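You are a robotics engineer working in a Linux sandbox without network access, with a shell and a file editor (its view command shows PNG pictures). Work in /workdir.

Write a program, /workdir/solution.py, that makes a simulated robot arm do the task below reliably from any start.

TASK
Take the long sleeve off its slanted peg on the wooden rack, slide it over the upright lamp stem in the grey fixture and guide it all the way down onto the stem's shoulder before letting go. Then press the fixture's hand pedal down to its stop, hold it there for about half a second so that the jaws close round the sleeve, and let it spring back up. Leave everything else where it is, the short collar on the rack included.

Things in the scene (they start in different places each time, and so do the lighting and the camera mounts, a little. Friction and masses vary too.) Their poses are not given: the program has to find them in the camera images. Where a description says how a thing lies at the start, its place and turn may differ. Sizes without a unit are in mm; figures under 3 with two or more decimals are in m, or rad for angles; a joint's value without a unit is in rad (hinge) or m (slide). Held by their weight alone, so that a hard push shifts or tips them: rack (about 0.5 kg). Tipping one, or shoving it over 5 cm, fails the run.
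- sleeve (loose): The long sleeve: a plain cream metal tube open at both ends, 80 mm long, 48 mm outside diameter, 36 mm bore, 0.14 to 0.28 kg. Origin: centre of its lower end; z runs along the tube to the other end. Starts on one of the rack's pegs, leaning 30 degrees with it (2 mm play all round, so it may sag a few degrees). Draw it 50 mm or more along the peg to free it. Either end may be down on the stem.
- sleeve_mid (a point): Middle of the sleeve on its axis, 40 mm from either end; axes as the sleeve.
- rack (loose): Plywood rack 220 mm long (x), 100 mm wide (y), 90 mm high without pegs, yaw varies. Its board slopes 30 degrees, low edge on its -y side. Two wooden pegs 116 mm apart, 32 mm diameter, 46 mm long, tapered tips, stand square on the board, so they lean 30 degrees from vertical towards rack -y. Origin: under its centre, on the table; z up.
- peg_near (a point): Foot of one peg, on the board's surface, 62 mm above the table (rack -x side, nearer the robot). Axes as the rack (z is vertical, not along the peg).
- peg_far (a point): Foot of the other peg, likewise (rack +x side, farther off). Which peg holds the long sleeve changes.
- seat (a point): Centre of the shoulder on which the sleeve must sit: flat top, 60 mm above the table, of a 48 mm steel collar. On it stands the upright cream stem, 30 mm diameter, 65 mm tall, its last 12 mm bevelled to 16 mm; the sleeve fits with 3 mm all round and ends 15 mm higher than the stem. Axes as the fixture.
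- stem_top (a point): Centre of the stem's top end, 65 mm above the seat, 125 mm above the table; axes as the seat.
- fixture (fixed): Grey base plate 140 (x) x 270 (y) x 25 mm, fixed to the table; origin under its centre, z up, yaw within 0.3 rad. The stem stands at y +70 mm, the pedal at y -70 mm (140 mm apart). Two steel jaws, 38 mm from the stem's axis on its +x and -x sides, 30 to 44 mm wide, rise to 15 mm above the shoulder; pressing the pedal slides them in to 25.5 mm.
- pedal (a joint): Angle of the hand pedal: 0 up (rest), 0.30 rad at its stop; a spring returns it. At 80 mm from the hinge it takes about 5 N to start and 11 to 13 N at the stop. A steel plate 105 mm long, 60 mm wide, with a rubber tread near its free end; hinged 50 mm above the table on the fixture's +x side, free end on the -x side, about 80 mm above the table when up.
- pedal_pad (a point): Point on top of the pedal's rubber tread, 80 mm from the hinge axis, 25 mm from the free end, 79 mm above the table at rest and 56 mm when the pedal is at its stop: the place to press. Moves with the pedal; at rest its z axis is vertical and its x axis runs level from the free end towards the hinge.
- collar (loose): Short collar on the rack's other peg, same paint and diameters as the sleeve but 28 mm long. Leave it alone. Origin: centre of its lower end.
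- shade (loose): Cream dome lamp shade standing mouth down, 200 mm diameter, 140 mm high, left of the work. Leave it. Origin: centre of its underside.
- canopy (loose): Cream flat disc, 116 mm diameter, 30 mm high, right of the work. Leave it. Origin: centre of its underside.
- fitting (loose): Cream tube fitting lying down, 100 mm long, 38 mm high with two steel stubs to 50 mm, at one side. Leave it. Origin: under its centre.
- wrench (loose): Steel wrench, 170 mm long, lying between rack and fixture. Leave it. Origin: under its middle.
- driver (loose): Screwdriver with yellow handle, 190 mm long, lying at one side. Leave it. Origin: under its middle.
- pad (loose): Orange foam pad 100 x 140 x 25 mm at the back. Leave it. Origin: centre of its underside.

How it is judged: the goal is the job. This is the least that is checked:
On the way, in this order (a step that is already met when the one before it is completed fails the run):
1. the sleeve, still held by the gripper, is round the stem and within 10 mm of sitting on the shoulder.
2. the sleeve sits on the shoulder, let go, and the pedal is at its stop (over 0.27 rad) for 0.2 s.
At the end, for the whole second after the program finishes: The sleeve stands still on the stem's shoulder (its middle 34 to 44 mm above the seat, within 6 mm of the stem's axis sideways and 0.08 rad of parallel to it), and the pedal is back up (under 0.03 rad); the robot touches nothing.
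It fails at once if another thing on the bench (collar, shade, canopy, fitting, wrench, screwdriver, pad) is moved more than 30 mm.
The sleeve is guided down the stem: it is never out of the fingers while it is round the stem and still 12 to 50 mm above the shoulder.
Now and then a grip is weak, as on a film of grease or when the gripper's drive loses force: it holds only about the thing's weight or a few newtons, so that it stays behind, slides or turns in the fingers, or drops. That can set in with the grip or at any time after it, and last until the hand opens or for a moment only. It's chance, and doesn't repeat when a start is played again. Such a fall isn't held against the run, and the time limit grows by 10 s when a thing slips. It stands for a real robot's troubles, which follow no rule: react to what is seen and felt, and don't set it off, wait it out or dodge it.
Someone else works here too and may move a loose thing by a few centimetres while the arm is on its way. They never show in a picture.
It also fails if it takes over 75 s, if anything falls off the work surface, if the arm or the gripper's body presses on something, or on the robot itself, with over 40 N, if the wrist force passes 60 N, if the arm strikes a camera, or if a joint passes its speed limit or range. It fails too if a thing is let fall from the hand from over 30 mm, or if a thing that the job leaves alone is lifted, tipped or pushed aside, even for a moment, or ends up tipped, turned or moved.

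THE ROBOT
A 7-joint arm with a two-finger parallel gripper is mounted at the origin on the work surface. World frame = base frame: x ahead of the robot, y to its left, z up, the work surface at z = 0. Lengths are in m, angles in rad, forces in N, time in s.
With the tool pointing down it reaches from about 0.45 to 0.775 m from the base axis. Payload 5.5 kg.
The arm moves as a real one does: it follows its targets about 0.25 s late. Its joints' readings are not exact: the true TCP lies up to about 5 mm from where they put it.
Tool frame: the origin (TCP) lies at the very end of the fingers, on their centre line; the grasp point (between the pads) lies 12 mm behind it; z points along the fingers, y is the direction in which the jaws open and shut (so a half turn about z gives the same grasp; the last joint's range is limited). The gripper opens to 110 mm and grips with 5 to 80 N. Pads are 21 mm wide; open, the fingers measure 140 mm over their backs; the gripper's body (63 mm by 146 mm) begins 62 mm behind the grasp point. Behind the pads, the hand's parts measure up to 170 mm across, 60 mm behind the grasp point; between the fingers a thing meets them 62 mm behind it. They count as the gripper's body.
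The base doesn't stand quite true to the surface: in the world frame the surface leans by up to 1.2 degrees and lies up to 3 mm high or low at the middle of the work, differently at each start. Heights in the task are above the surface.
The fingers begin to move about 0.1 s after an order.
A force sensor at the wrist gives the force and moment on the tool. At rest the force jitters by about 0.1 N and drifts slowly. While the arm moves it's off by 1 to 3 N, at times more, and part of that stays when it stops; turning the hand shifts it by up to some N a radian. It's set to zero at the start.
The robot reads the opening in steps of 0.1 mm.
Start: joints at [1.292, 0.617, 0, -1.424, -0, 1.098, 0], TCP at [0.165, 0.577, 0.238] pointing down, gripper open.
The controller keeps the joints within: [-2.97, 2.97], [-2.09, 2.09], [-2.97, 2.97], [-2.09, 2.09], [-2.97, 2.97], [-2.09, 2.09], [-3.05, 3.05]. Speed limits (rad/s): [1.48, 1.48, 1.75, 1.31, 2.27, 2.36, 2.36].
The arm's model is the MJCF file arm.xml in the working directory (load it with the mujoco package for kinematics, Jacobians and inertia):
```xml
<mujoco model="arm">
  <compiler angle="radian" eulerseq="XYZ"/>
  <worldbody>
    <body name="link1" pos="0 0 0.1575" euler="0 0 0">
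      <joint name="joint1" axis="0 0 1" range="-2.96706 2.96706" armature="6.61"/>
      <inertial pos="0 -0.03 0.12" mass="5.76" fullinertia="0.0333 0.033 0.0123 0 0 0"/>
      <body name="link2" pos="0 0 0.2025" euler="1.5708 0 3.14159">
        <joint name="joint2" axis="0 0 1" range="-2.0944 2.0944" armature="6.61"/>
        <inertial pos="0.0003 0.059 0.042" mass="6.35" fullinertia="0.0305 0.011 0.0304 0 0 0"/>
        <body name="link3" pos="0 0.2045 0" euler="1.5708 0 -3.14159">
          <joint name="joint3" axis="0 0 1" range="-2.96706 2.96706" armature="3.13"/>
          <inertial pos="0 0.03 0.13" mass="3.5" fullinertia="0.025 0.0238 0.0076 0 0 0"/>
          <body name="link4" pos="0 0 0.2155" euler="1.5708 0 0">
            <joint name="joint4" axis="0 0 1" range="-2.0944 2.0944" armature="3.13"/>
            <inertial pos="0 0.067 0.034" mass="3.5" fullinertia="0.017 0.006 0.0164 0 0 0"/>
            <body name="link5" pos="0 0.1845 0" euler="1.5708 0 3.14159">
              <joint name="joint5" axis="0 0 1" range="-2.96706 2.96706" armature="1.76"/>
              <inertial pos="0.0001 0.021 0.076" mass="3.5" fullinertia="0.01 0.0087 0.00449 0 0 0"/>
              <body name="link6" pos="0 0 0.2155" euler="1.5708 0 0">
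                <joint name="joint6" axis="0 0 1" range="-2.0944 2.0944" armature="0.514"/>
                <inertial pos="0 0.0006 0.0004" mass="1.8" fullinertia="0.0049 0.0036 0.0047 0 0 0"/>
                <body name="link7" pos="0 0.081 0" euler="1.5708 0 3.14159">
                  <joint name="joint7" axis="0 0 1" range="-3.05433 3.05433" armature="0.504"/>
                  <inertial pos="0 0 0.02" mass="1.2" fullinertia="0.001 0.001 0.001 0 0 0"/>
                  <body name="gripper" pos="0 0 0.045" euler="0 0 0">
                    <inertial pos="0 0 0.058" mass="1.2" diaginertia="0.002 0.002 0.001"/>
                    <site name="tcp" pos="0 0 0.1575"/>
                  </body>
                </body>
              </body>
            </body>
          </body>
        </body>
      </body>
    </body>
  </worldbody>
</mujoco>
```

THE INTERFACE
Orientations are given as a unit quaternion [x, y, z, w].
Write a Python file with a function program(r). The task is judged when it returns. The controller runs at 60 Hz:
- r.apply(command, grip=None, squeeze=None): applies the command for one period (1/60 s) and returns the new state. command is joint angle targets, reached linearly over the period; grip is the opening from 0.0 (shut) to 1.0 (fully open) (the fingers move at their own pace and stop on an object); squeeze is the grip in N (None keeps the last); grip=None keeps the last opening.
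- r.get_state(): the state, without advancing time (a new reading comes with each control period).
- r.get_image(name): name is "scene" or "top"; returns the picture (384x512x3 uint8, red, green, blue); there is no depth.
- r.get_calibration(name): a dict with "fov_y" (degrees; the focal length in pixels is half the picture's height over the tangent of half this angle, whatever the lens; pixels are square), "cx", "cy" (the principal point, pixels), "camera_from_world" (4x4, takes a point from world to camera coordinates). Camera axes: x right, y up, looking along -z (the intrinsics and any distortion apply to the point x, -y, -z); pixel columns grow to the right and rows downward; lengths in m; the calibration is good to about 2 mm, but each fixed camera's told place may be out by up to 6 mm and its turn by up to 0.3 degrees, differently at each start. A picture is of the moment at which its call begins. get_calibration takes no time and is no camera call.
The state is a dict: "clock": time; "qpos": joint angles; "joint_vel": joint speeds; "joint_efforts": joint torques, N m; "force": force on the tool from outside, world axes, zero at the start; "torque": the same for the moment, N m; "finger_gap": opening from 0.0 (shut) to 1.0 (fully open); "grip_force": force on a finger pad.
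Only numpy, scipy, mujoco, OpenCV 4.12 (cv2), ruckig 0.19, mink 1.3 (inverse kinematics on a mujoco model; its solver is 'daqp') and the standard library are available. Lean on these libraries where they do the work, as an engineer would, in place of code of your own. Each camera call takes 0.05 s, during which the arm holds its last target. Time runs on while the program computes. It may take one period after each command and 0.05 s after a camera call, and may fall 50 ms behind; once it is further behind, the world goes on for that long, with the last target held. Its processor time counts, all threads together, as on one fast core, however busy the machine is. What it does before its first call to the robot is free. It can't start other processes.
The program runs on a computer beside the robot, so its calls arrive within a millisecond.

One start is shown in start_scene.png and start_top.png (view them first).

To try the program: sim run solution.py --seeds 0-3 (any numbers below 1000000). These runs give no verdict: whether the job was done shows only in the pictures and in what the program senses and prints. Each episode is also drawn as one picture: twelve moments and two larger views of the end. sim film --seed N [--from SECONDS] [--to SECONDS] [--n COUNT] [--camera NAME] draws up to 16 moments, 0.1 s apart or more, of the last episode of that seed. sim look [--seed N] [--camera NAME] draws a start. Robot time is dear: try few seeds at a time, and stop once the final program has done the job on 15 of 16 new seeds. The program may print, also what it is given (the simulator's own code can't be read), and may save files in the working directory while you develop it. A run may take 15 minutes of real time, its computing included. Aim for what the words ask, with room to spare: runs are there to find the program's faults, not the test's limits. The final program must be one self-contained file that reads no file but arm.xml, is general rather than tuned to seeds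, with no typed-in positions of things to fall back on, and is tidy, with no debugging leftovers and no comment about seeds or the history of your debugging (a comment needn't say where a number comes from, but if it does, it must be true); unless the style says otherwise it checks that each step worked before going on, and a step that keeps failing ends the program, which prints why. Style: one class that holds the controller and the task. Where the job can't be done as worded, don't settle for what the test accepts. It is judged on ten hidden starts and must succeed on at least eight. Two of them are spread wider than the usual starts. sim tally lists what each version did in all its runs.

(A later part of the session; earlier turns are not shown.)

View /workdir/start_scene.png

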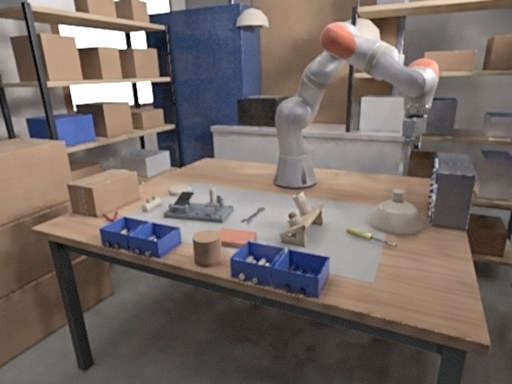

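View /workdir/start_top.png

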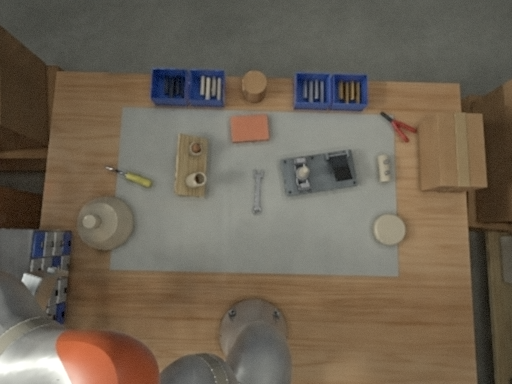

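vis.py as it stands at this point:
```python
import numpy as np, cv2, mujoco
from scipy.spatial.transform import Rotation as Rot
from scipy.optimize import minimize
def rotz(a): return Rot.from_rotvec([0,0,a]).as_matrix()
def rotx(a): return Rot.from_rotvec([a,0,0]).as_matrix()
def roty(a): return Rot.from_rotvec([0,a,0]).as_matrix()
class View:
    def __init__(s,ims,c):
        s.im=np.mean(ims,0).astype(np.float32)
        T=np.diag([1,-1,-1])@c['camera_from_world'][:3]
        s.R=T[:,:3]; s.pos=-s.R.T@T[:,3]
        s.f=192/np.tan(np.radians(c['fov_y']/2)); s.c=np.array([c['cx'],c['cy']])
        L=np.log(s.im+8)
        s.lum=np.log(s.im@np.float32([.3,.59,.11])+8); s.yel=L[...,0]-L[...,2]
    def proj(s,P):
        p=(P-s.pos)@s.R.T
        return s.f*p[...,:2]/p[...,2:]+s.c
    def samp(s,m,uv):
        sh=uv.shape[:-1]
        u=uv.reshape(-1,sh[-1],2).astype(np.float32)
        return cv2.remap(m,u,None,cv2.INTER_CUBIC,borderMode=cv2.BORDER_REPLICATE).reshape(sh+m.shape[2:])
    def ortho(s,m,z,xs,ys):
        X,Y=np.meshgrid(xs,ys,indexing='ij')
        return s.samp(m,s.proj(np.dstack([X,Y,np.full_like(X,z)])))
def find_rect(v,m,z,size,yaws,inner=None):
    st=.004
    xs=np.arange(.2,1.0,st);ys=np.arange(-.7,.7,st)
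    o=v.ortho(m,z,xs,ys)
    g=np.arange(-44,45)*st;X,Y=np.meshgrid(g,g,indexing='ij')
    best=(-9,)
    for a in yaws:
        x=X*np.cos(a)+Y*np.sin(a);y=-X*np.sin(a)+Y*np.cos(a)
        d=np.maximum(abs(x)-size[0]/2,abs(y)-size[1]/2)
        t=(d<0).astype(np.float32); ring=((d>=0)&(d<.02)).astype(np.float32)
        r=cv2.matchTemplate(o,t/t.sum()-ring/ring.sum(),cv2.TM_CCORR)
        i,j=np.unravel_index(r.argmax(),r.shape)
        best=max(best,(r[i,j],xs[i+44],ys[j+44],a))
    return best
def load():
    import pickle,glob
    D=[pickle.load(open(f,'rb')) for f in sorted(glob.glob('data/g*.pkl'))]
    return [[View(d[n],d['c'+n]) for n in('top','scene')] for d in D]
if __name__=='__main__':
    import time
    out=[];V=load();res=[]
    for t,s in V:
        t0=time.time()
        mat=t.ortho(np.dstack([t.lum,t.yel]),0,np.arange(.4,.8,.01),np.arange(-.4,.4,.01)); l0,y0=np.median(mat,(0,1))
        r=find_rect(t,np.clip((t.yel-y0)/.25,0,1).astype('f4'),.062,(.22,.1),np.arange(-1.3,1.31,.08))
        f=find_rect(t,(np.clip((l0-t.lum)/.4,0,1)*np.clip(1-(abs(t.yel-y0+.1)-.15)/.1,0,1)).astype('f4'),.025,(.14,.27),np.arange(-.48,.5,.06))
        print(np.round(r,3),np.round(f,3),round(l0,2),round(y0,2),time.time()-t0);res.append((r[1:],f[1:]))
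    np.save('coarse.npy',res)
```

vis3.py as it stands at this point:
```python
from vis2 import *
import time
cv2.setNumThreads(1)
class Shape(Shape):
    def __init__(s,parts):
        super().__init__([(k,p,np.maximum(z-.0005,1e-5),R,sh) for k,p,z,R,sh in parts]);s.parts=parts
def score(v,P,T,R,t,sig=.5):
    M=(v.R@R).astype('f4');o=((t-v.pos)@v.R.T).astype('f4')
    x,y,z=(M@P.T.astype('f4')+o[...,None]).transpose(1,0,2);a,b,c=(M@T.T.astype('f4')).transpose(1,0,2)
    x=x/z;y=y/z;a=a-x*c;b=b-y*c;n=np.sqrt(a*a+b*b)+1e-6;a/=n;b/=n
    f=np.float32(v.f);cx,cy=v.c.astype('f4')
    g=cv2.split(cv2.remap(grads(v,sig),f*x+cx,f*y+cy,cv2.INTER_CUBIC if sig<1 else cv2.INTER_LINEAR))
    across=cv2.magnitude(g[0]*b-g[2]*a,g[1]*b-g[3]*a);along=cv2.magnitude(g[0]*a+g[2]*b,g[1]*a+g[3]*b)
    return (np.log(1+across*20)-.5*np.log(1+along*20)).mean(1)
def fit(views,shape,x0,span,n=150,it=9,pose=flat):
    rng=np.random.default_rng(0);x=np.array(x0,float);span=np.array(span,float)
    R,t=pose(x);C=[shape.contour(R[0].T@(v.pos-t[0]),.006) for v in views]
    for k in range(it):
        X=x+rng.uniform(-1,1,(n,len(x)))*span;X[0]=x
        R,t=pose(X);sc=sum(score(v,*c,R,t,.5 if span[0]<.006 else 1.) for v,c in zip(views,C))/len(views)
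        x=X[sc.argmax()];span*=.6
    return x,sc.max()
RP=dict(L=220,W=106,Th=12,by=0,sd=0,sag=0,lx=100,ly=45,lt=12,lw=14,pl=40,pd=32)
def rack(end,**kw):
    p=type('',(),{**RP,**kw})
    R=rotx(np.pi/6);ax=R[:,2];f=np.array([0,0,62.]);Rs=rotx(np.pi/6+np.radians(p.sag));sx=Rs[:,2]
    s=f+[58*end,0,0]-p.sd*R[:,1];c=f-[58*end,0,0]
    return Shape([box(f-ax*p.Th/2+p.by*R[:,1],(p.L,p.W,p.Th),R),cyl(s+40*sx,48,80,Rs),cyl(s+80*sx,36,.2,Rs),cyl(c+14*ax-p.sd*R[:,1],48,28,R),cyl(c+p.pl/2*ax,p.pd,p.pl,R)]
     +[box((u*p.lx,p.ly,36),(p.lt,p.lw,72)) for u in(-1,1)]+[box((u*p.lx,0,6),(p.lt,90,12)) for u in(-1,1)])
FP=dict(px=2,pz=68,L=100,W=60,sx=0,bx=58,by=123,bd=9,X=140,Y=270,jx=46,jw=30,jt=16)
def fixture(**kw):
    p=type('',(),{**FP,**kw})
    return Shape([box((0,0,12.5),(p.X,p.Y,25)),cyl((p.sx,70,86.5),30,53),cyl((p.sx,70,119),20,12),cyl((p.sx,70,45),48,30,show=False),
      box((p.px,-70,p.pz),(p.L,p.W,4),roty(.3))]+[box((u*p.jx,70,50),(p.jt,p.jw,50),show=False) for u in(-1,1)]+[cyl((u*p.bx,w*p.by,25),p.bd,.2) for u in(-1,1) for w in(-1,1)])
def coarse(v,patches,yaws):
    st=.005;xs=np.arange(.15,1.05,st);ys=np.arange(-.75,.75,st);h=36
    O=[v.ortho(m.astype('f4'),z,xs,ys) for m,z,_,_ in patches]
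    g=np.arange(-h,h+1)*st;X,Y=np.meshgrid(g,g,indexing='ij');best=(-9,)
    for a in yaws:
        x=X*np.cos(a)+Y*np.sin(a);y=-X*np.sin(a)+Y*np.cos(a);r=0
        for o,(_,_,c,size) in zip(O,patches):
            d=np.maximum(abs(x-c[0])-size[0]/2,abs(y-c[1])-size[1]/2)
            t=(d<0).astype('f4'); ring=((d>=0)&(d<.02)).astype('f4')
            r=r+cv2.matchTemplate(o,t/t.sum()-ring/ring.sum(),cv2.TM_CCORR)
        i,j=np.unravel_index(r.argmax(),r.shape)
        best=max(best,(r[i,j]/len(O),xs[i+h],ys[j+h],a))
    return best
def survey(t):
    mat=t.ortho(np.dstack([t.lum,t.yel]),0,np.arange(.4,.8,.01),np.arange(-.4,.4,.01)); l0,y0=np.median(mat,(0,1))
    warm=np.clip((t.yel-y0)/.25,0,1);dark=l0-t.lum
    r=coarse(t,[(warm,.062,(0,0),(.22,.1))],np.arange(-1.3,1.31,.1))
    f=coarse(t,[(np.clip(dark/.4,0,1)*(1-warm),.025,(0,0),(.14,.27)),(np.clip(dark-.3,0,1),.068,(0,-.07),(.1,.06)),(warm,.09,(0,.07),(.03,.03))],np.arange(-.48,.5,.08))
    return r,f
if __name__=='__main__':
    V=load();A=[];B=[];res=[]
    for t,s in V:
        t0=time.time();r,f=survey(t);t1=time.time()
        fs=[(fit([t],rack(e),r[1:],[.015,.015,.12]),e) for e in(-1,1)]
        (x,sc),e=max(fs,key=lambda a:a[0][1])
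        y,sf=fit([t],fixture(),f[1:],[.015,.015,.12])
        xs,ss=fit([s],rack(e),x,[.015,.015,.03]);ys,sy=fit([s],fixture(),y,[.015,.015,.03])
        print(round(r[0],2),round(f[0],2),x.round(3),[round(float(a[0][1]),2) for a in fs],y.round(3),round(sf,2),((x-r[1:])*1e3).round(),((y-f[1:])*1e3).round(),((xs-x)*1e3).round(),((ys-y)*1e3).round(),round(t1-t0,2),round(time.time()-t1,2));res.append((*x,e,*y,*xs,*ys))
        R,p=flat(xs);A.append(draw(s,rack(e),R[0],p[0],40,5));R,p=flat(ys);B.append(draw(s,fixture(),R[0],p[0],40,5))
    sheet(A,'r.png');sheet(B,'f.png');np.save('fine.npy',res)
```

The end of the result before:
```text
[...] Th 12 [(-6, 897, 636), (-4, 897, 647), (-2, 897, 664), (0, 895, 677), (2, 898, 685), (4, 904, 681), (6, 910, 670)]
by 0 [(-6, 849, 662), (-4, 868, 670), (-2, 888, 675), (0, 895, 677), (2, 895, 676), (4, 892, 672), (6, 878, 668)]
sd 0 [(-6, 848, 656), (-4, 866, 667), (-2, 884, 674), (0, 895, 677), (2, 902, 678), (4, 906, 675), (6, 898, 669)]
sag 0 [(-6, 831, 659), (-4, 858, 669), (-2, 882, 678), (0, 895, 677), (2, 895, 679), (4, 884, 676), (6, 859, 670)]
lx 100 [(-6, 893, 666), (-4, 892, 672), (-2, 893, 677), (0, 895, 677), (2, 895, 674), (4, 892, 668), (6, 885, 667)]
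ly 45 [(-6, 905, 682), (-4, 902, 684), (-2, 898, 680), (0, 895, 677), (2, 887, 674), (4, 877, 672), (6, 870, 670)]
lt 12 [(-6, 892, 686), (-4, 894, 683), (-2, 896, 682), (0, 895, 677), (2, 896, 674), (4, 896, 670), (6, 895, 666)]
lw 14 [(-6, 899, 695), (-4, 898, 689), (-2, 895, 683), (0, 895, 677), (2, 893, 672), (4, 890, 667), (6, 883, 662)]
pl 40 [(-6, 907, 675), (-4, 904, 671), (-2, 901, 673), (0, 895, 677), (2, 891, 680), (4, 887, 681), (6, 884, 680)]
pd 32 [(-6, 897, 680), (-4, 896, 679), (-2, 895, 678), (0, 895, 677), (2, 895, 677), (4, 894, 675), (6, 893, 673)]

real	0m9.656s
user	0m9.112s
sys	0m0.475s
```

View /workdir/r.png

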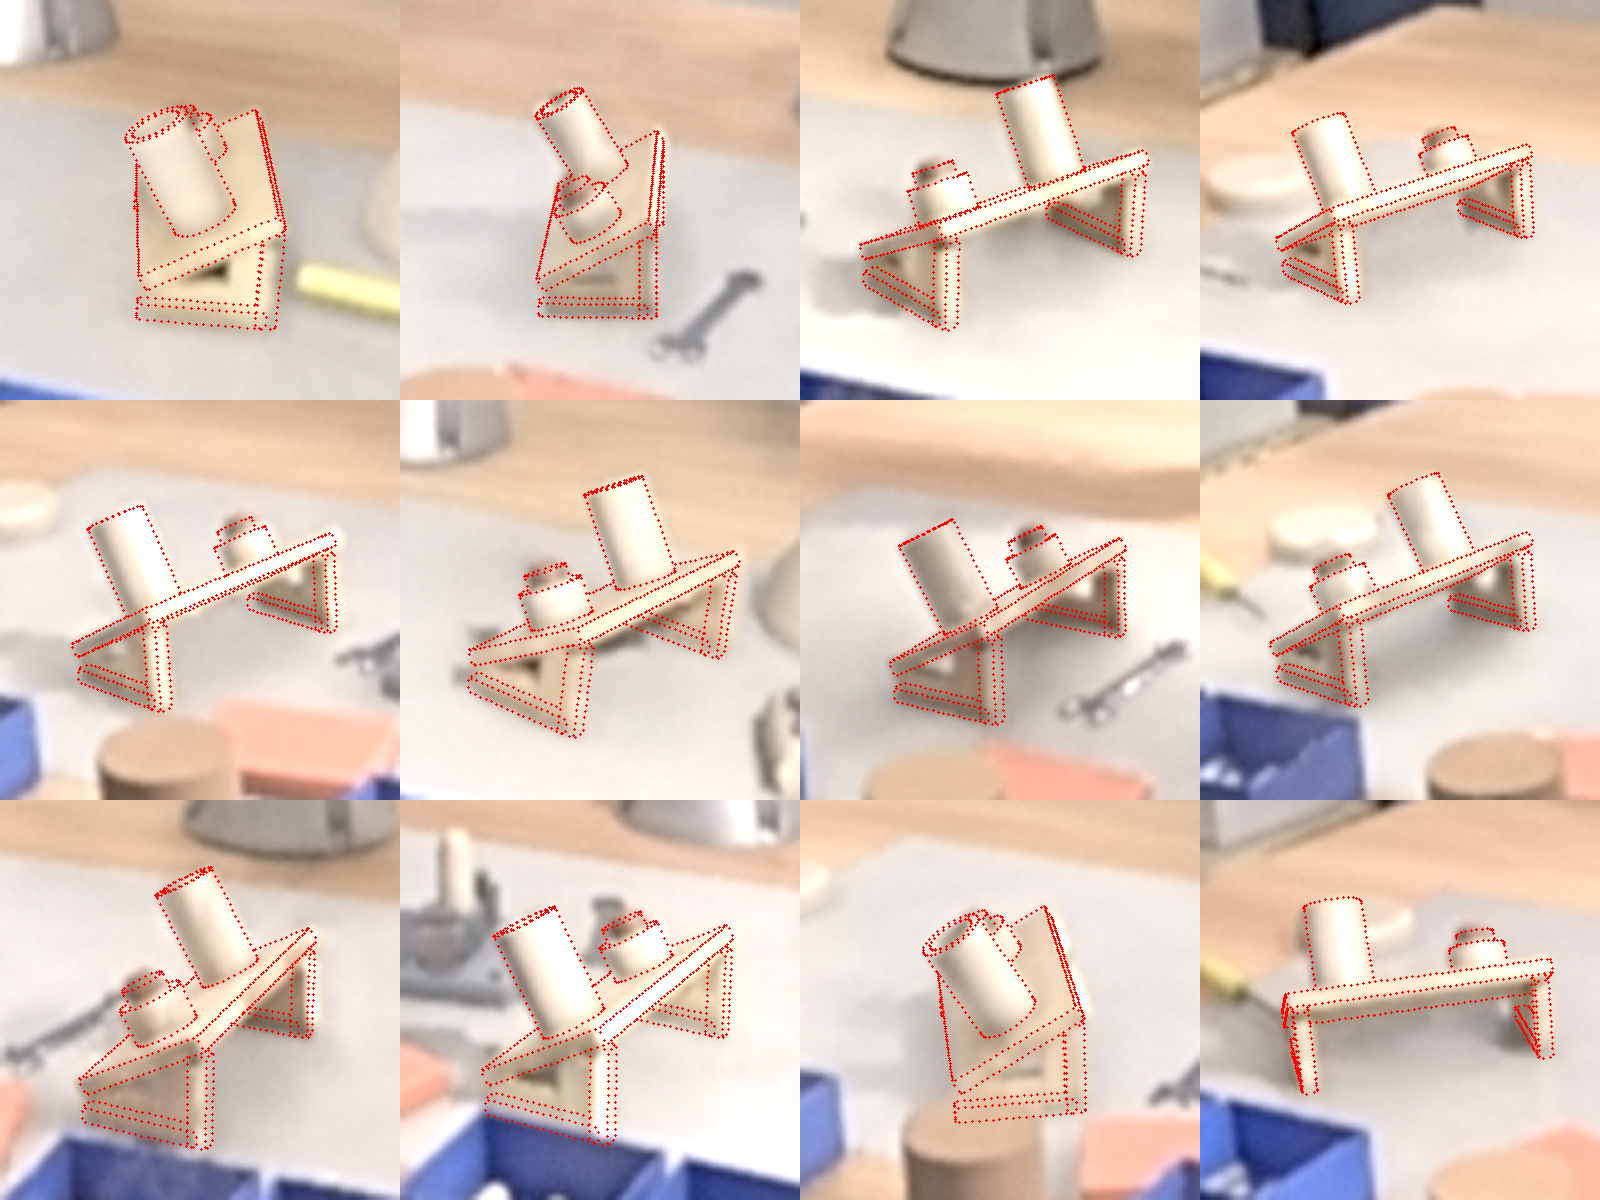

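```bash
cd /workdir; sed -i 's/^RP=.*/RP=dict(L=220,W=108,Th=15,by=0,sd=2.5,sag=0,lx=100,ly=40,lt=12,lw=16,pl=36,pd=32)/; s/^FP=dict(px=2,pz=68,L=100/FP=dict(px=0,pz=67,L=98/' vis3.py
python - <<'E'
import re
src=''
for f in('vis.py','vis2.py','vis3.py'):
    s=open(f).read().split("if __name__")[0]; src+=re.sub(r'from vis\d? import \*','',s)
src+='''
import mink,pickle
m=mujoco.MjModel.from_xml_path('arm.xml');cfg=mink.Configuration(m);dd=mujoco.MjData(m)
task=mink.FrameTask('tcp','site',1.,.3);post=mink.PostureTask(m,1e-3)
def fk(q):
    dd.qpos[:]=q;mujoco.mj_kinematics(m,dd);return dd.site_xpos[0].copy(),dd.site_xmat[0].reshape(3,3).copy()
def ik(p,R,q,n=3):
    cfg.update(q);post.set_target(q);task.set_target(mink.SE3.from_rotation_and_translation(mink.SO3.from_matrix(R),p))
    for i in range(n): cfg.integrate_inplace(mink.solve_ik(cfg,[task,post],1.,'daqp',1e-6),1.)
    return cfg.q.copy()
def down(a): return rotz(a)@np.diag([-1.,1,-1])
def program(r):
    t,s=[View([r.get_image(n) for i in range(3)],r.get_calibration(n)) for n in('top','scene')]
    rr,f=survey(t);y,_=fit([t],fixture(),f[1:],[.015,.015,.12]);Rf=rotz(y[2]);o=np.r_[y[:2],0]
    print('t',r.get_state()['clock'],y)
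    L=[];q=r.get_state()['qpos'];P=list(fk(q));tag=['']
    def tick(g=None,sq=None):
        st=r.apply(q,g,sq);L.append((tag[0],st,q.copy(),fk(q)[0],fk(st['qpos'])[0]));return st
    def go(p,R,T,stop=None):
        nonlocal q
        p0,R0=P;rv=Rot.from_matrix(R@R0.T).as_rotvec();n=int(T*60)
        for i in range(1,n+1):
            u=i/n;u=u if stop else u**3*(10-15*u+6*u*u)
            P[:]=p0+(p-p0)*u,Rot.from_rotvec(rv*u).as_matrix()@R0;q=ik(*P,q,2);st=tick()
            if stop and stop(st):break
    def wait(T,g=None,sq=None):
        for i in range(int(T*60)):st=tick(g,sq)
        return st
    stem=o+Rf@[0,.07,.125]
    tag[0]='transit';go(stem+[0,0,.08],down(y[2]+.78),3.5);wait(.6,.65)
    tag[0]='down';go(stem-[0,0,.032],down(y[2]+.78),1.5);wait(.6)
    tag[0]='pinch1';wait(1.5,0,5)
    im=r.get_image('scene')
    tag[0]='open';wait(.7,.65)
    tag[0]='rot';go(stem-[0,0,.032],down(y[2]-.78),1.7);wait(.6)
    tag[0]='pinch2';wait(1.5,0,5)
    tag[0]='open';wait(.7,.65)
    tag[0]='up';go(stem+[0,0,.02],down(y[2]),1.5);f0=wait(1,0,30)['force']
    tag[0]='touch';go(stem-[0,0,.02],down(y[2]),5,lambda st:st['force'][2]-f0[2]>3);wait(.6)
    tag[0]='up';go(stem+[0,0,.03],down(y[2]),.7)
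    pad=o+Rf@[-.024,-.07,.079]
    go(pad+[0,0,.08],down(y[2]),1.2);go(pad+[0,0,.015],down(y[2]),1);f0=wait(.5)['force']
    tag[0]='pedal';go(pad-[0,0,.04],down(y[2]),4,lambda st:st['force'][2]-f0[2]>16);wait(.6)
    tag[0]='up';go(pad+[0,0,.05],down(y[2]),1.5);wait(.5)
    pickle.dump((L,stem,pad),open('data/e%d.pkl'%time.time_ns(),'wb'))
'''
open('exp1.py','w').write(src)
E
sim run exp1.py --seeds 2; cat > lg.py <<'E'
import pickle,glob,numpy as np
np.set_printoptions(precision=2,suppress=True,linewidth=200)
L,stem,pad=pickle.load(open(sorted(glob.glob('data/e*'))[-1],'rb'))
for i,(tag,s,q,pc,pm) in enumerate(L):
    if i%(3 if tag[:3]=='pin' else 8 if tag in('touch','pedal') else 15)==0: print(tag,'%.2f'%s['clock'],(pc-stem)*1e3,(pm-pc)*1e3,s['force'],s['torque'],'%.1f %.1f'%(s['finger_gap']*110,s['grip_force']))
E
python lg.py
```

```text
seed 2: stopped at 24.84 s: the force at the wrist passed 60 N (24.84 s, 0.06 s of it while the program computed)
  peaks (forces smoothed over 0.04 s; joint_speed as a share of its limit): {'wrist_N': 61.72, 'joint_speed': 0.61}
  printed:
    t 0.3583 [ 0.55696366  0.29148885 -0.25071011]
seed 2 drawn, picture: /workdir/pics/film_13_2.png
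1 run
Traceback (most recent call last):
  File "/workdir/lg.py", line 3, in <module>
    L,stem,pad=pickle.load(open(sorted(glob.glob('data/e*'))[-1],'rb'))
                                ~~~~~~~~~~~~~~~~~~~~~~~~~~~~^^^^
IndexError: list index out of range
```

```bash
cd /workdir; python - <<'E'
s=open('exp1.py').read()
s=s.replace("tag[0]='pedal';go(pad-[0,0,.04],down(y[2]),4,lambda st:st['force'][2]-f0[2]>16);wait(.6)","nm='data/e%d.pkl'%time.time_ns();pickle.dump((L,stem,pad),open(nm,'wb'));tag[0]='pedal';go(pad-[0,0,.012],down(y[2]),1.5);go(pad-[0,0,.04],down(y[2]),7,lambda st:st['force'][2]-f0[2]>16);wait(.6)").replace("open('data/e%d.pkl'%time.time_ns(),'wb')","open(nm,'wb')").replace("down(y[2]),5,lambda","down(y[2]),7,lambda")
open('exp1.py','w').write(s)
E
sim run exp1.py --seeds 2; python lg.py
```

```text
seed 2: ran (30.32 s, 0.11 s of it while the program computed)
  peaks (forces smoothed over 0.04 s; joint_speed as a share of its limit): {'wrist_N': 40.68, 'joint_speed': 0.6}
  printed:
    t 0.4083 [ 0.55696366  0.29148885 -0.25071011]
seed 2 drawn, picture: /workdir/pics/film_14_2.png
1 run
transit 0.42 [-409.2   217.55  112.5 ] [0.   0.01 0.01] [-0.1  -0.02  0.09] [-0.  0. -0.] 110.0 0.0
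transit 0.68 [-407.59  216.69  112.37] [-1.45  0.79  0.12] [-0.1   0.25 -0.11] [ 0.   -0.    0.01] 110.0 0.0
transit 0.93 [-398.78  212.01  111.67] [-7.57  4.03  0.59] [-0.59  0.08  0.23] [ 0.01  0.02 -0.  ] 110.0 0.0
transit 1.18 [-379.09  201.54  110.11] [-17.32   9.27   1.38] [-1.1  -0.2   0.02] [0.02 0.03 0.01] 110.0 0.0
transit 1.43 [-347.53  184.76  107.6 ] [-28.4   15.32   2.25] [-0.36 -0.66 -0.99] [0.01 0.02 0.  ] 110.0 0.0
transit 1.68 [-305.29  162.31  104.25] [-38.7   21.08   3.06] [-0.44  0.2  -0.2 ] [0.02 0.02 0.01] 110.0 0.0
transit 1.93 [-255.15  135.65  100.26] [-46.59  25.64   3.71] [-1.7  -0.22  0.3 ] [0.01 0.02 0.  ] 110.0 0.0
transit 2.17 [-200.95  106.83   95.96] [-51.06  28.33   4.06] [-0.17  0.85 -0.1 ] [0.01 0.01 0.01] 110.0 0.0
transit 2.42 [-147.04   78.17   91.68] [-51.48  28.75   4.13] [-0.78  0.94  0.51] [ 0.   -0.01  0.01] 110.0 0.0
transit 2.67 [-97.75  51.97  87.76] [-47.8   26.78   3.87] [-0.95 -0.04 -0.6 ] [-0.   -0.02  0.  ] 110.0 0.0
transit 2.92 [-56.8   30.2   84.51] [-40.46  22.68   3.32] [-0.43  0.62 -0.4 ] [-0.01 -0.02  0.01] 110.0 0.0
transit 3.17 [-26.8   14.25  82.13] [-30.48  17.02   2.52] [ 0.3  -1.02  0.18] [-0.01 -0.03 -0.  ] 110.0 0.0
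transit 3.42 [-8.67  4.61 80.69] [-19.39  10.75   1.59] [-0.09 -0.78  0.1 ] [-0.01 -0.03  0.  ] 110.0 0.0
transit 3.67 [-1.09  0.58 80.09] [-9.2   5.04  0.74] [-0.32 -1.32  0.28] [-0.   -0.03  0.01] 110.0 0.0
transit 3.92 [-0. -0. 80.] [-2.45  1.32  0.19] [-0.02 -0.12  0.55] [-0.01 -0.02  0.01] 110.0 0.0
transit 4.17 [-0. -0. 80.] [-0.42  0.23  0.04] [-0.37 -0.48  0.22] [ 0.   -0.01  0.01] 74.8 0.0
transit 4.42 [-0. -0. 80.] [-0.06  0.02 -0.01] [-0.3  -0.45  0.53] [0.01 0.01 0.  ] 71.5 0.0
down 4.67 [ 0.    0.   78.71] [0.01 0.02 1.26] [-0.05 -0.39  0.62] [ 0.01 -0.01  0.01] 71.5 0.0
down 4.92 [ 0.    0.   64.89] [ 0.04  0.04 11.74] [-0.37 -0.6   0.64] [0. 0. 0.] 71.5 0.0
down 5.17 [ 0.    0.   35.57] [ 0.13  0.1  25.64] [-0.29 -0.59  0.27] [0.01 0.   0.01] 71.5 0.0
down 5.42 [0.   0.   1.42] [ 0.22  0.17 31.52] [-0.51  0.39  0.39] [0. 0. 0.] 71.5 0.0
down 5.67 [  0.     0.   -23.44] [ 0.18  0.17 24.89] [ 0.16 -0.66 -0.5 ] [0.01 0.01 0.01] 71.5 0.0
down 5.92 [  0.     0.   -31.82] [ 0.08  0.02 10.72] [-0.92 -0.91 -0.09] [-0.   -0.01  0.  ] 71.5 0.0
down 6.17 [  0.   0. -32.] [-0.01  0.    2.14] [-0.11 -0.1   0.16] [ 0. -0.  0.] 71.5 0.0
down 6.42 [  0.   0. -32.] [ 0.   -0.01  0.35] [ 0.08 -0.66 -0.08] [ 0.01  0.   -0.  ] 71.5 0.0
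pinch1 6.62 [  0.   0. -32.] [-0.    0.    0.07] [-0.03 -0.72  0.18] [ 0.01  0.   -0.  ] 71.5 0.0
pinch1 6.67 [  0.   0. -32.] [-0.01 -0.01  0.05] [-0.1  -0.44 -0.03] [0.01 0.   0.  ] 71.5 0.0
pinch1 6.72 [  0.   0. -32.] [0.   0.   0.04] [-0.23 -0.38  0.04] [ 0.01  0.   -0.  ] 70.0 0.0
pinch1 6.78 [  0.   0. -32.] [0.01 0.   0.03] [-0.2  -0.43 -0.03] [ 0.01 -0.    0.01] 57.3 0.0
pinch1 6.83 [  0.   0. -32.] [-0.    0.01  0.01] [-0.21 -0.6   0.1 ] [ 0.   -0.01  0.  ] 39.4 0.0
pinch1 6.88 [  0.   0. -32.] [ 0.28 -0.46  0.01] [ 5.34 -9.64  0.13] [-1.61 -0.96  0.08] 35.8 5.0
pinch1 6.92 [  0.   0. -32.] [ 0.44 -0.73  0.  ] [ 5.27 -8.9   0.  ] [-1.59 -0.95  0.08] 35.3 5.0
pinch1 6.97 [  0.   0. -32.] [ 0.47 -0.76  0.01] [ 4.87 -9.04 -0.09] [-1.59 -0.94  0.07] 35.2 5.0
pinch1 7.03 [  0.   0. -32.] [ 0.47 -0.78 -0.01] [ 4.96 -8.7  -0.18] [-1.58 -0.93  0.08] 35.2 5.0
pinch1 7.08 [  0.   0. -32.] [ 0.47 -0.78  0.  ] [ 5.07 -8.82 -0.09] [-1.58 -0.93  0.09] 35.2 5.0
pinch1 7.12 [  0.   0. -32.] [ 0.46 -0.77 -0.  ] [ 4.95 -8.9  -0.06] [-1.58 -0.93  0.08] 35.2 5.0
pinch1 7.17 [  0.   0. -32.] [ 0.48 -0.78 -0.  ] [ 5.01 -8.72 -0.15] [-1.59 -0.93  0.09] 35.2 5.0
pinch1 7.22 [  0.   0. -32.] [ 0.48 -0.78  0.  ] [ 4.8  -8.94 -0.17] [-1.58 -0.93  0.09] 35.2 5.0
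pinch1 7.28 [  0.   0. -32.] [ 0.47 -0.77 -0.01] [ 4.95 -9.03  0.27] [-1.58 -0.92  0.08] 35.2 5.0
pinch1 7.33 [  0.   0. -32.] [ 0.48 -0.77  0.01] [ 4.93 -8.95 -0.03] [-1.58 -0.92  0.08] 35.2 5.0
pinch1 7.38 [  0.   0. -32.] [ 0.47 -0.78  0.  ] [ 4.84 -8.95 -0.12] [-1.59 -0.93  0.08] 35.2 5.0
pinch1 7.42 [  0.   0. -32.] [ 0.47 -0.79 -0.01] [ 4.77 -8.91 -0.08] [-1.58 -0.94  0.08] 35.2 5.0
pinch1 7.47 [  0.   0. -32.] [ 0.47 -0.79  0.  ] [ 4.62 -9.03  0.04] [-1.59 -0.93  0.08] 35.2 5.0
pinch1 7.53 [  0.   0. -32.] [ 0.47 -0.78 -0.  ] [ 5.02 -8.9   0.15] [-1.58 -0.93  0.09] 35.2 5.0
pinch1 7.58 [  0.   0. -32.] [ 0.48 -0.79  0.  ] [ 4.95 -8.91 -0.13] [-1.59 -0.93  0.09] 35.2 5.0
pinch1 7.62 [  0.   0. -32.] [ 0.47 -0.78  0.  ] [ 4.71 -8.79 -0.18] [-1.58 -0.93  0.09] 35.2 5.0
pinch1 7.67 [  0.   0. -32.] [ 0.47 -0.78 -0.  ] [ 4.87 -9.08  0.02] [-1.58 -0.92  0.08] 35.2 5.0
pinch1 7.72 [  0.   0. -32.] [ 0.46 -0.78 -0.01] [ 4.93 -8.92  0.02] [-1.58 -0.94  0.08] 35.2 5.0
pinch1 7.78 [  0.   0. -32.] [ 0.46 -0.77 -0.  ] [ 5.04 -8.87 -0.06] [-1.59 -0.93  0.08] 35.2 5.0
pinch1 7.83 [  0.   0. -32.] [ 0.46 -0.78 -0.01] [ 4.81 -8.83 -0.14] [-1.59 -0.93  0.09] 35.2 5.0
pinch1 7.88 [  0.   0. -32.] [ 0.47 -0.78 -0.  ] [ 4.76 -9.05 -0.08] [-1.58 -0.93  0.08] 35.2 5.0
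pinch1 7.92 [  0.   0. -32.] [ 0.46 -0.78 -0.  ] [ 4.8  -8.87 -0.14] [-1.57 -0.92  0.09] 35.2 5.0
pinch1 7.97 [  0.   0. -32.] [ 0.47 -0.79 -0.01] [ 4.85 -9.01  0.09] [-1.58 -0.92  0.08] 35.2 5.0
pinch1 8.03 [  0.   0. -32.] [ 0.46 -0.78 -0.01] [ 4.91 -8.97  0.02] [-1.59 -0.93  0.09] 35.2 5.0
pinch1 8.07 [  0.   0. -32.] [ 0.47 -0.78 -0.  ] [ 4.73 -8.97  0.17] [-1.58 -0.92  0.08] 35.2 5.0
open 8.22 [  0.   0. -32.] [ 0.47 -0.78 -0.01] [ 4.74 -9.07 -0.08] [-1.58 -0.93  0.09] 35.2 5.0
open 8.47 [  0.   0. -32.] [-0.   -0.01 -0.  ] [-0.02 -0.4  -0.07] [ 0.01 -0.01 -0.  ] 70.5 0.0
open 8.72 [  0.   0. -32.] [-0.    0.01  0.  ] [ 0.02 -0.36 -0.1 ] [0.   0.   0.01] 71.5 0.0
rot 8.97 [  0.  -0. -32.] [-0.    0.    0.01] [ 0.05 -0.55  0.08] [0.   0.   0.01] 71.5 0.0
rot 9.22 [  0.  -0. -32.] [ 0.01 -0.01  0.  ] [ 0.23 -0.65 -0.74] [ 0.   -0.01  0.02] 71.5 0.0
rot 9.47 [  0.  -0. -32.] [-0.04 -0.05 -0.06] [ 0.21 -0.4   0.04] [ 0.01 -0.    0.02] 71.5 0.0
rot 9.72 [  0.  -0. -32.] [-0.14 -0.18 -0.24] [ 0.11 -1.13 -0.08] [0.01 0.   0.01] 71.5 0.0
rot 9.97 [  0.  -0. -32.] [-0.22 -0.28 -0.4 ] [-0.19 -1.21  0.81] [ 0.01 -0.01  0.  ] 71.5 0.0
rot 10.22 [ -0.  -0. -32.] [-0.19 -0.24 -0.35] [-0.77 -0.79  0.14] [ 0.   -0.01 -0.  ] 71.5 0.0
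rot 10.47 [ -0.  -0. -32.] [-0.09 -0.11 -0.17] [-1.17 -0.31 -0.45] [ 0.   -0.01 -0.01] 71.5 0.0
rot 10.72 [ -0.  -0. -32.] [-0.03 -0.02 -0.04] [-0.42  0.41 -0.01] [ 0. -0.  0.] 71.5 0.0
rot 10.97 [ -0.  -0. -32.] [-0.   -0.01 -0.01] [-0.46 -0.32  0.14] [ 0.01 -0.   -0.  ] 71.5 0.0
pinch2 11.18 [ -0.  -0. -32.] [-0.  0.  0.] [-0.68 -0.4  -0.01] [ 0.01 -0.01 -0.  ] 71.5 0.0
pinch2 11.22 [ -0.  -0. -32.] [ 0.01 -0.02  0.  ] [-0.44 -0.42 -0.02] [-0.    0.    0.01] 71.5 0.0
pinch2 11.28 [ -0.  -0. -32.] [ 0.   -0.01  0.  ] [-0.74 -0.17  0.23] [ 0.   -0.01  0.  ] 70.0 0.0
pinch2 11.32 [ -0.  -0. -32.] [ 0.01 -0.    0.01] [-0.73 -0.38  0.05] [ 0.   -0.02 -0.01] 57.3 0.0
pinch2 11.38 [ -0.  -0. -32.] [-0.16 -0.09 -0.03] [-8.   -5.94  3.23] [-1.1   1.55 -0.02] 45.0 5.2
pinch2 11.43 [ -0.  -0. -32.] [-0.5 -0.3 -0.1] [-9.3  -5.71  5.34] [-1.06  1.62 -0.04] 44.3 5.0
pinch2 11.47 [ -0.  -0. -32.] [-0.54 -0.32 -0.1 ] [-9.4  -6.06  5.1 ] [-1.06  1.62 -0.02] 44.2 5.0
pinch2 11.53 [ -0.  -0. -32.] [-0.53 -0.32 -0.09] [-9.21 -5.72  4.94] [-1.06  1.62 -0.02] 44.2 5.0
pinch2 11.57 [ -0.  -0. -32.] [-0.54 -0.33 -0.1 ] [-9.07 -5.98  4.99] [-1.07  1.61 -0.02] 44.2 5.0
pinch2 11.62 [ -0.  -0. -32.] [-0.54 -0.33 -0.1 ] [-8.87 -5.7   4.88] [-1.06  1.61 -0.03] 44.2 5.0
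pinch2 11.68 [ -0.  -0. -32.] [-0.54 -0.33 -0.09] [-9.4  -5.93  5.13] [-1.07  1.6  -0.02] 44.2 5.0
pinch2 11.72 [ -0.  -0. -32.] [-0.54 -0.33 -0.11] [-9.09 -5.94  5.1 ] [-1.06  1.61 -0.03] 44.2 5.0
pinch2 11.78 [ -0.  -0. -32.] [-0.54 -0.32 -0.1 ] [-9.22 -5.61  5.  ] [-1.06  1.6  -0.03] 44.2 5.0
pinch2 11.82 [ -0.  -0. -32.] [-0.53 -0.32 -0.09] [-9.23 -5.88  4.98] [-1.06  1.61 -0.02] 44.2 5.0
pinch2 11.88 [ -0.  -0. -32.] [-0.54 -0.31 -0.1 ] [-9.02 -5.72  5.01] [-1.06  1.61 -0.02] 44.2 5.0
pinch2 11.93 [ -0.  -0. -32.] [-0.53 -0.33 -0.09] [-9.11 -5.89  5.  ] [-1.07  1.61 -0.02] 44.2 5.0
pinch2 11.97 [ -0.  -0. -32.] [-0.54 -0.33 -0.1 ] [-8.94 -5.85  5.02] [-1.06  1.61 -0.03] 44.2 5.0
pinch2 12.03 [ -0.  -0. -32.] [-0.54 -0.32 -0.1 ] [-9.15 -5.78  4.91] [-1.06  1.61 -0.03] 44.2 5.0
pinch2 12.07 [ -0.  -0. -32.] [-0.53 -0.33 -0.09] [-9.23 -5.86  4.8 ] [-1.07  1.61 -0.03] 44.2 5.0
pinch2 12.12 [ -0.  -0. -32.] [-0.53 -0.33 -0.1 ] [-9.12 -5.89  5.02] [-1.07  1.61 -0.03] 44.2 5.0
pinch2 12.18 [ -0.  -0. -32.] [-0.54 -0.33 -0.11] [-9.1  -5.65  4.95] [-1.06  1.61 -0.03] 44.2 5.0
pinch2 12.22 [ -0.  -0. -32.] [-0.53 -0.32 -0.09] [-9.13 -5.87  4.76] [-1.07  1.61 -0.03] 44.2 5.0
pinch2 12.28 [ -0.  -0. -32.] [-0.54 -0.31 -0.09] [-9.26 -5.89  4.99] [-1.07  1.61 -0.02] 44.2 5.0
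pinch2 12.32 [ -0.  -0. -32.] [-0.54 -0.32 -0.1 ] [-9.22 -5.82  4.9 ] [-1.07  1.61 -0.03] 44.2 5.0
pinch2 12.38 [ -0.  -0. -32.] [-0.54 -0.32 -0.1 ] [-9.09 -5.7   4.86] [-1.06  1.62 -0.03] 44.2 5.0
pinch2 12.43 [ -0.  -0. -32.] [-0.54 -0.31 -0.09] [-9.04 -5.6   4.76] [-1.07  1.62 -0.03] 44.2 5.0
pinch2 12.47 [ -0.  -0. -32.] [-0.53 -0.32 -0.09] [-9.27 -5.79  4.92] [-1.07  1.61 -0.03] 44.2 5.0
pinch2 12.53 [ -0.  -0. -32.] [-0.53 -0.33 -0.1 ] [-9.06 -5.93  5.08] [-1.06  1.61 -0.03] 44.2 5.0
pinch2 12.57 [ -0.  -0. -32.] [-0.54 -0.33 -0.1 ] [-9.04 -5.81  5.02] [-1.07  1.61 -0.02] 44.2 5.0
pinch2 12.62 [ -0.  -0. -32.] [-0.53 -0.32 -0.09] [-9.12 -5.76  4.99] [-1.07  1.61 -0.02] 44.2 5.0
open 12.72 [ -0.  -0. -32.] [-0.52 -0.34 -0.09] [-9.01 -5.86  4.93] [-1.06  1.6  -0.02] 44.2 5.0
open 12.97 [ -0.  -0. -32.] [-0.    0.01  0.  ] [-1.18 -0.32  0.29] [ 0.   -0.01 -0.  ] 71.0 0.0
open 13.22 [ -0.  -0. -32.] [ 0.01 -0.01  0.  ] [-0.99 -0.31  0.21] [-0. -0.  0.] 71.5 0.0
up 13.47 [  0.     0.   -31.78] [-0.    0.   -0.22] [-0.78 -0.35  0.01] [ 0.01 -0.01  0.01] 71.5 0.0
up 13.72 [ -0.     0.   -26.92] [-0.02 -0.01 -4.17] [-0.98 -0.29 -0.6 ] [ 0. -0.  0.] 71.5 0.0
up 13.97 [ -0.     0.   -14.49] [ -0.05  -0.   -10.8 ] [-0.82  0.12 -0.25] [-0.  0. -0.] 71.5 0.0
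up 14.22 [-0.    0.    1.46] [ -0.08   0.03 -14.66] [-1.31 -0.27 -0.54] [-0.   -0.01  0.01] 71.5 0.0
up 14.47 [-0.    0.   14.31] [ -0.07   0.08 -12.72] [-0.86 -0.62  0.03] [-0. -0.  0.] 71.5 0.0
up 14.72 [-0.    0.   19.68] [-0.02  0.05 -6.39] [-0.63 -0.23  0.35] [ 0.   -0.01  0.02] 71.5 0.0
up 14.97 [-0.  0. 20.] [ 0.01  0.02 -1.43] [-0.88 -0.57  0.03] [ 0.01 -0.01  0.  ] 70.0 0.0
up 15.22 [-0.  0. 20.] [ 0.   -0.   -0.24] [-0.71 -0.22 -0.15] [-0.   -0.01  0.01] 2.4 0.0
up 15.47 [-0.  0. 20.] [ 0.01  0.   -0.03] [-0.88 -0.18  0.15] [ 0.   -0.01  0.01] 0.5 0.0
up 15.72 [-0.  0. 20.] [-0.   -0.01 -0.01] [-0.84 -0.24  0.05] [ 0.01 -0.01  0.  ] 0.5 0.0
touch 15.94 [ 0.    0.   19.52] [-0.    0.    0.46] [-0.71 -0.02  0.16] [ 0.   -0.01  0.02] 0.5 0.0
touch 16.07 [ 0.    0.   18.76] [0.01 0.   0.99] [-0.81  0.01  0.26] [ 0.01 -0.01  0.01] 0.5 0.0
touch 16.21 [ 0.  0. 18.] [0.   0.   1.23] [-0.45 -0.22  0.05] [-0.   -0.    0.01] 0.5 0.0
touch 16.34 [ 0.    0.   17.24] [ 0.01 -0.01  1.32] [-0.58 -0.46  0.25] [-0.   -0.01  0.01] 0.5 0.0
touch 16.48 [ 0.    0.   16.48] [-0.01  0.    1.35] [-0.33 -0.29 -0.17] [ 0.   -0.    0.01] 0.5 0.0
touch 16.61 [ 0.    0.   15.71] [-0.    0.01  1.38] [-0.6   0.02 -0.04] [ 0.   -0.01  0.01] 0.5 0.0
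touch 16.74 [ 0.    0.   14.95] [-0.   -0.    1.37] [-0.51 -0.45  0.26] [ 0.   -0.01  0.01] 0.5 0.0
touch 16.88 [ 0.    0.   14.19] [-0.    0.    1.39] [-0.77 -0.58  0.21] [ 0.   -0.    0.01] 0.5 0.0
touch 17.01 [ 0.    0.   13.43] [-0.    0.    1.38] [-0.45 -0.38 -0.04] [ 0.01 -0.01  0.01] 0.5 0.0
touch 17.14 [ 0.    0.   12.67] [ 0.   -0.    1.38] [-0.51 -0.27 -0.09] [ 0.01 -0.01  0.01] 0.5 0.0
touch 17.27 [ 0.   0.  11.9] [0.01 0.   1.39] [-0.63 -0.39 -0.05] [ 0.   -0.01  0.  ] 0.5 0.0
touch 17.41 [ 0.    0.   11.14] [-0.    0.01  1.39] [-0.78 -0.06 -0.11] [-0.   -0.01  0.01] 0.5 0.0
touch 17.54 [ 0.    0.   10.38] [-0.    0.01  1.38] [-0.47 -0.3  -0.09] [-0.   -0.    0.01] 0.5 0.0
touch 17.68 [0.   0.   9.62] [-0.01  0.    1.38] [-0.57 -0.41 -0.12] [0.   0.   0.01] 0.5 0.0
touch 17.81 [0.   0.   8.86] [-0.    0.    1.38] [-0.58 -0.29  0.06] [-0.    0.    0.01] 0.5 0.0
touch 17.94 [0.  0.  8.1] [-0.01  0.02  1.38] [-0.67 -0.46  0.06] [0.   0.   0.01] 0.5 0.0
touch 18.07 [0.   0.   7.33] [ 0.   -0.    1.38] [-0.43 -0.33  0.21] [ 0.01 -0.    0.  ] 0.5 0.0
touch 18.21 [0.   0.   6.57] [0.   0.01 1.38] [-0.45 -0.42  0.28] [ 0.01 -0.01  0.01] 0.5 0.0
touch 18.34 [0.   0.   5.81] [-0.    0.01  1.38] [-0.18 -0.18  0.17] [0.01 0.   0.  ] 0.5 0.0
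touch 18.48 [0.   0.   5.05] [ 0.   -0.01  1.37] [-0.62  0.03  0.1 ] [ 0.01 -0.01  0.01] 0.5 0.0
touch 18.61 [0.   0.   4.29] [-0.   -0.01  1.38] [-0.76 -0.21  0.1 ] [-0.01 -0.    0.01] 0.5 0.0
touch 18.74 [0.  0.  3.9] [0.03 0.01 1.32] [-4.6  -2.45 14.89] [-0.53  0.89  0.  ] 0.5 7.3
touch 18.88 [0.  0.  3.9] [0.04 0.01 1.23] [-8.28 -4.76 25.36] [-1.02  1.63 -0.02] 0.5 12.6
touch 19.01 [0.  0.  3.9] [0.05 0.   1.18] [-9.75 -5.9  29.99] [-1.28  1.96 -0.02] 0.5 15.0
touch 19.14 [0.  0.  3.9] [ 0.05 -0.    1.16] [-10.46  -6.37  31.9 ] [-1.37  2.1  -0.03] 0.5 15.9
touch 19.27 [0.  0.  3.9] [ 0.06 -0.01  1.15] [-10.73  -6.64  32.51] [-1.4   2.15 -0.03] 0.5 16.2
up 19.48 [-0.   -0.    7.68] [ 0.01 -0.   -2.54] [-8.51 -4.96 23.56] [-1.07  1.7  -0.01] 0.5 11.7
up 19.73 [-0.   -0.   23.57] [ -0.03  -0.01 -13.12] [-0.65 -0.92 -0.23] [ 0.01 -0.01  0.01] 0.5 0.0
up 19.98 [-0. -0. 30.] [ 0.07  0.04 -6.95] [-0.51 -0.54  0.13] [-0.01 -0.01 -0.  ] 0.5 0.0
up 20.23 [-3.74 -8.37 30.26] [ 3.45  7.62 -1.56] [-0.17  0.52 -0.55] [ 0.02 -0.02  0.01] 0.5 0.0
up 20.48 [-20.1  -44.95  31.39] [14.03 31.03 -1.16] [0.32 1.17 0.16] [ 0.06 -0.03  0.01] 0.5 0.0
up 20.73 [-42.03 -93.98  32.9 ] [20.66 44.   -1.2 ] [ 0.15  0.74 -0.23] [ 0.03 -0.02  0.01] 0.5 0.0
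up 20.98 [ -55.92 -125.07   33.86] [15.29 31.34 -0.71] [ 0.   -1.19  0.4 ] [-0.05  0.01  0.  ] 0.5 0.0
up 21.23 [ -57.98 -129.67   33.92] [ 4.6   8.99 -0.06] [-2.03 -0.55  0.19] [-0.06  0.02  0.01] 0.5 0.0
up 21.48 [ -57.98 -129.67   23.4 ] [0.89 1.6  9.16] [-0.62 -0.47  0.53] [-0.02  0.01  0.01] 0.5 0.0
up 21.73 [ -57.98 -129.67   -4.55] [ 0.28  0.35 23.86] [-0.88 -0.56  1.1 ] [ 0.01 -0.01  0.  ] 0.5 0.0
up 21.98 [ -57.98 -129.67  -27.24] [ 0.18  0.2  21.62] [-0.44 -1.2   0.06] [ 0.01 -0.01  0.  ] 0.5 0.0
up 22.23 [ -57.98 -129.67  -31.  ] [0.03 0.06 6.7 ] [-0.41 -0.37 -0.41] [0. 0. 0.] 0.5 0.0
up 22.48 [ -57.98 -129.67  -31.  ] [-0.01  0.01  1.19] [-0.69 -0.69 -0.02] [ 0.01 -0.01  0.01] 0.5 0.0
pedal 22.74 [ -57.98 -129.67  -31.02] [ 0.   -0.01  0.19] [-0.71 -0.84  0.12] [ 0.01 -0.01  0.01] 0.5 0.0
pedal 22.88 [ -57.98 -129.67  -31.52] [0.   0.   0.55] [-0.82 -0.53 -0.03] [ 0.01 -0.01  0.  ] 0.5 0.0
pedal 23.01 [ -57.98 -129.67  -33.06] [0.   0.01 1.76] [-0.84 -0.61  0.1 ] [ 0.01 -0.    0.01] 0.5 0.0
pedal 23.14 [ -57.98 -129.67  -35.81] [0.01 0.02 3.54] [-0.84 -0.75  0.71] [ 0.02 -0.01  0.01] 0.5 0.0
pedal 23.27 [ -57.98 -129.67  -39.57] [0.02 0.01 5.39] [-0.82 -0.44  0.33] [ 0.01 -0.01  0.  ] 0.5 0.0
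pedal 23.41 [ -57.98 -129.67  -43.94] [0.03 0.01 6.84] [-0.53 -0.16  0.24] [ 0.01 -0.01  0.01] 0.5 0.0
pedal 23.54 [ -57.98 -129.67  -48.37] [0.02 0.02 7.56] [-1.83 -0.22  5.38] [0.12 0.32 0.01] 0.5 2.4
pedal 23.68 [ -57.98 -129.67  -52.33] [-0.16  0.16  7.5 ] [-4.59  1.07  7.3 ] [0.27 0.86 0.02] 0.5 2.8
pedal 23.81 [ -57.98 -129.67  -55.36] [-0.25  0.21  6.49] [-5.83  0.73  8.64] [0.4  1.07 0.04] 0.5 3.4
pedal 23.94 [ -57.98 -129.67  -57.21] [-0.33  0.24  4.82] [-6.61  1.09  8.89] [0.47 1.26 0.03] 0.5 3.8
pedal 24.07 [ -57.98 -129.67  -57.93] [-0.4   0.27  2.93] [-7.58  1.93  9.72] [0.59 1.53 0.04] 0.5 4.2
pedal 24.21 [ -57.98 -129.67  -58.13] [-0.46  0.3   1.53] [-7.86  2.25 10.22] [0.61 1.6  0.04] 0.5 4.4
pedal 24.34 [ -57.98 -129.67  -58.67] [-0.51  0.33  1.2 ] [-8.75  2.33 10.42] [0.66 1.73 0.04] 0.5 4.5
pedal 24.48 [ -57.98 -129.67  -59.2 ] [-0.52  0.33  1.11] [-8.82  2.39 10.69] [0.68 1.78 0.04] 0.5 4.6
pedal 24.61 [ -57.98 -129.67  -59.73] [-0.53  0.34  1.09] [-9.    2.52 10.47] [0.7  1.81 0.04] 0.5 4.7
pedal 24.74 [ -57.98 -129.67  -60.27] [-0.55  0.34  1.07] [-9.17  2.55 10.73] [0.71 1.84 0.05] 0.5 4.8
pedal 24.88 [ -57.98 -129.67  -60.8 ] [-0.58  0.37  1.07] [-8.42  2.35 10.97] [0.68 1.74 0.04] 0.5 4.9
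pedal 25.01 [ -57.98 -129.67  -61.33] [-0.61  0.38  1.06] [-9.89  2.92 11.33] [0.77 1.98 0.06] 0.5 5.0
pedal 25.14 [ -57.98 -129.67  -61.87] [-0.61  0.38  1.06] [-9.78  3.14 11.11] [0.78 2.   0.05] 0.5 5.1
pedal 25.27 [ -57.98 -129.67  -62.4 ] [-0.62  0.39  1.06] [-9.95  2.82 11.02] [0.78 1.99 0.05] 0.5 5.1
pedal 25.41 [ -57.98 -129.67  -62.93] [-0.67  0.41  1.05] [-10.83   3.29  11.04] [0.85 2.12 0.06] 0.5 5.2
pedal 25.54 [ -57.98 -129.67  -63.47] [-0.68  0.41  1.05] [-10.93   3.13  11.54] [0.85 2.12 0.07] 0.5 5.3
pedal 25.68 [ -57.98 -129.67  -64.  ] [-0.67  0.42  1.06] [-10.78   3.11  11.57] [0.87 2.14 0.06] 0.5 5.4
pedal 25.81 [ -57.98 -129.67  -64.53] [-0.72  0.43  1.04] [-11.42   3.51  11.67] [0.91 2.24 0.08] 0.5 5.5
pedal 25.94 [ -57.98 -129.67  -65.07] [-0.72  0.43  1.05] [-11.39   3.38  11.92] [0.91 2.26 0.07] 0.5 5.7
pedal 26.07 [ -57.98 -129.67  -65.6 ] [-0.74  0.44  1.05] [-11.58   3.26  12.24] [0.92 2.28 0.08] 0.5 5.8
pedal 26.21 [ -57.98 -129.67  -66.13] [-0.73  0.45  1.06] [-10.53   2.9   12.79] [0.84 2.13 0.07] 0.5 6.1
pedal 26.34 [ -57.98 -129.67  -66.67] [-0.75  0.45  1.06] [-12.19   3.02  12.96] [0.9  2.32 0.09] 0.5 6.5
pedal 26.48 [ -57.98 -129.67  -67.  ] [-0.74  0.47  0.97] [-14.4    2.35  21.32] [0.8  2.76 0.09] 0.5 10.7
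pedal 26.61 [ -57.98 -129.67  -67.  ] [-0.74  0.49  0.75] [-17.04   1.43  29.89] [0.64 3.26 0.09] 0.5 15.0
pedal 26.74 [ -57.98 -129.67  -67.  ] [-0.75  0.51  0.65] [-18.37   0.43  33.94] [0.53 3.49 0.09] 0.5 16.9
pedal 26.88 [ -57.98 -129.67  -67.  ] [-0.72  0.49  0.63] [-19.04   0.12  35.47] [0.47 3.58 0.1 ] 0.5 17.8
pedal 27.01 [ -57.98 -129.67  -67.  ] [-0.72  0.48  0.61] [-19.17   0.23  36.06] [0.45 3.62 0.09] 0.5 18.1
up 27.23 [ -57.98 -129.67  -65.64] [-0.76  0.49 -0.71] [-18.62   0.26  33.94] [0.49 3.58 0.1 ] 0.5 17.1
up 27.48 [ -57.98 -129.67  -55.42] [-0.65  0.43 -8.54] [-9.19  2.53 10.12] [0.8  1.79 0.07] 0.5 5.3
up 27.73 [ -57.98 -129.67  -35.92] [  0.54   0.01 -16.86] [ 6.39 -2.13  4.68] [-0.43 -1.32 -0.02] 0.5 3.0
up 27.98 [ -57.98 -129.67  -14.57] [  0.13   0.06 -19.86] [-0.35 -0.04 -0.21] [ 0.    0.01 -0.  ] 0.5 0.0
up 28.23 [ -57.98 -129.67   -0.11] [  0.13   0.09 -14.73] [ 0.07 -0.85  0.68] [ 0.   -0.01  0.01] 0.5 0.0
up 28.48 [ -57.98 -129.67    3.98] [ 0.08  0.07 -5.67] [ 0.18 -0.19  0.14] [-0.  0.  0.] 0.5 0.0
up 28.73 [ -57.98 -129.67    4.  ] [ 0.03  0.02 -1.07] [-0.05 -0.54  0.17] [ 0.01  0.   -0.  ] 0.5 0.0
up 28.98 [ -57.98 -129.67    4.  ] [ 0.    0.01 -0.18] [-0.13 -0.53  0.05] [ 0.01 -0.01  0.  ] 0.5 0.0
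```

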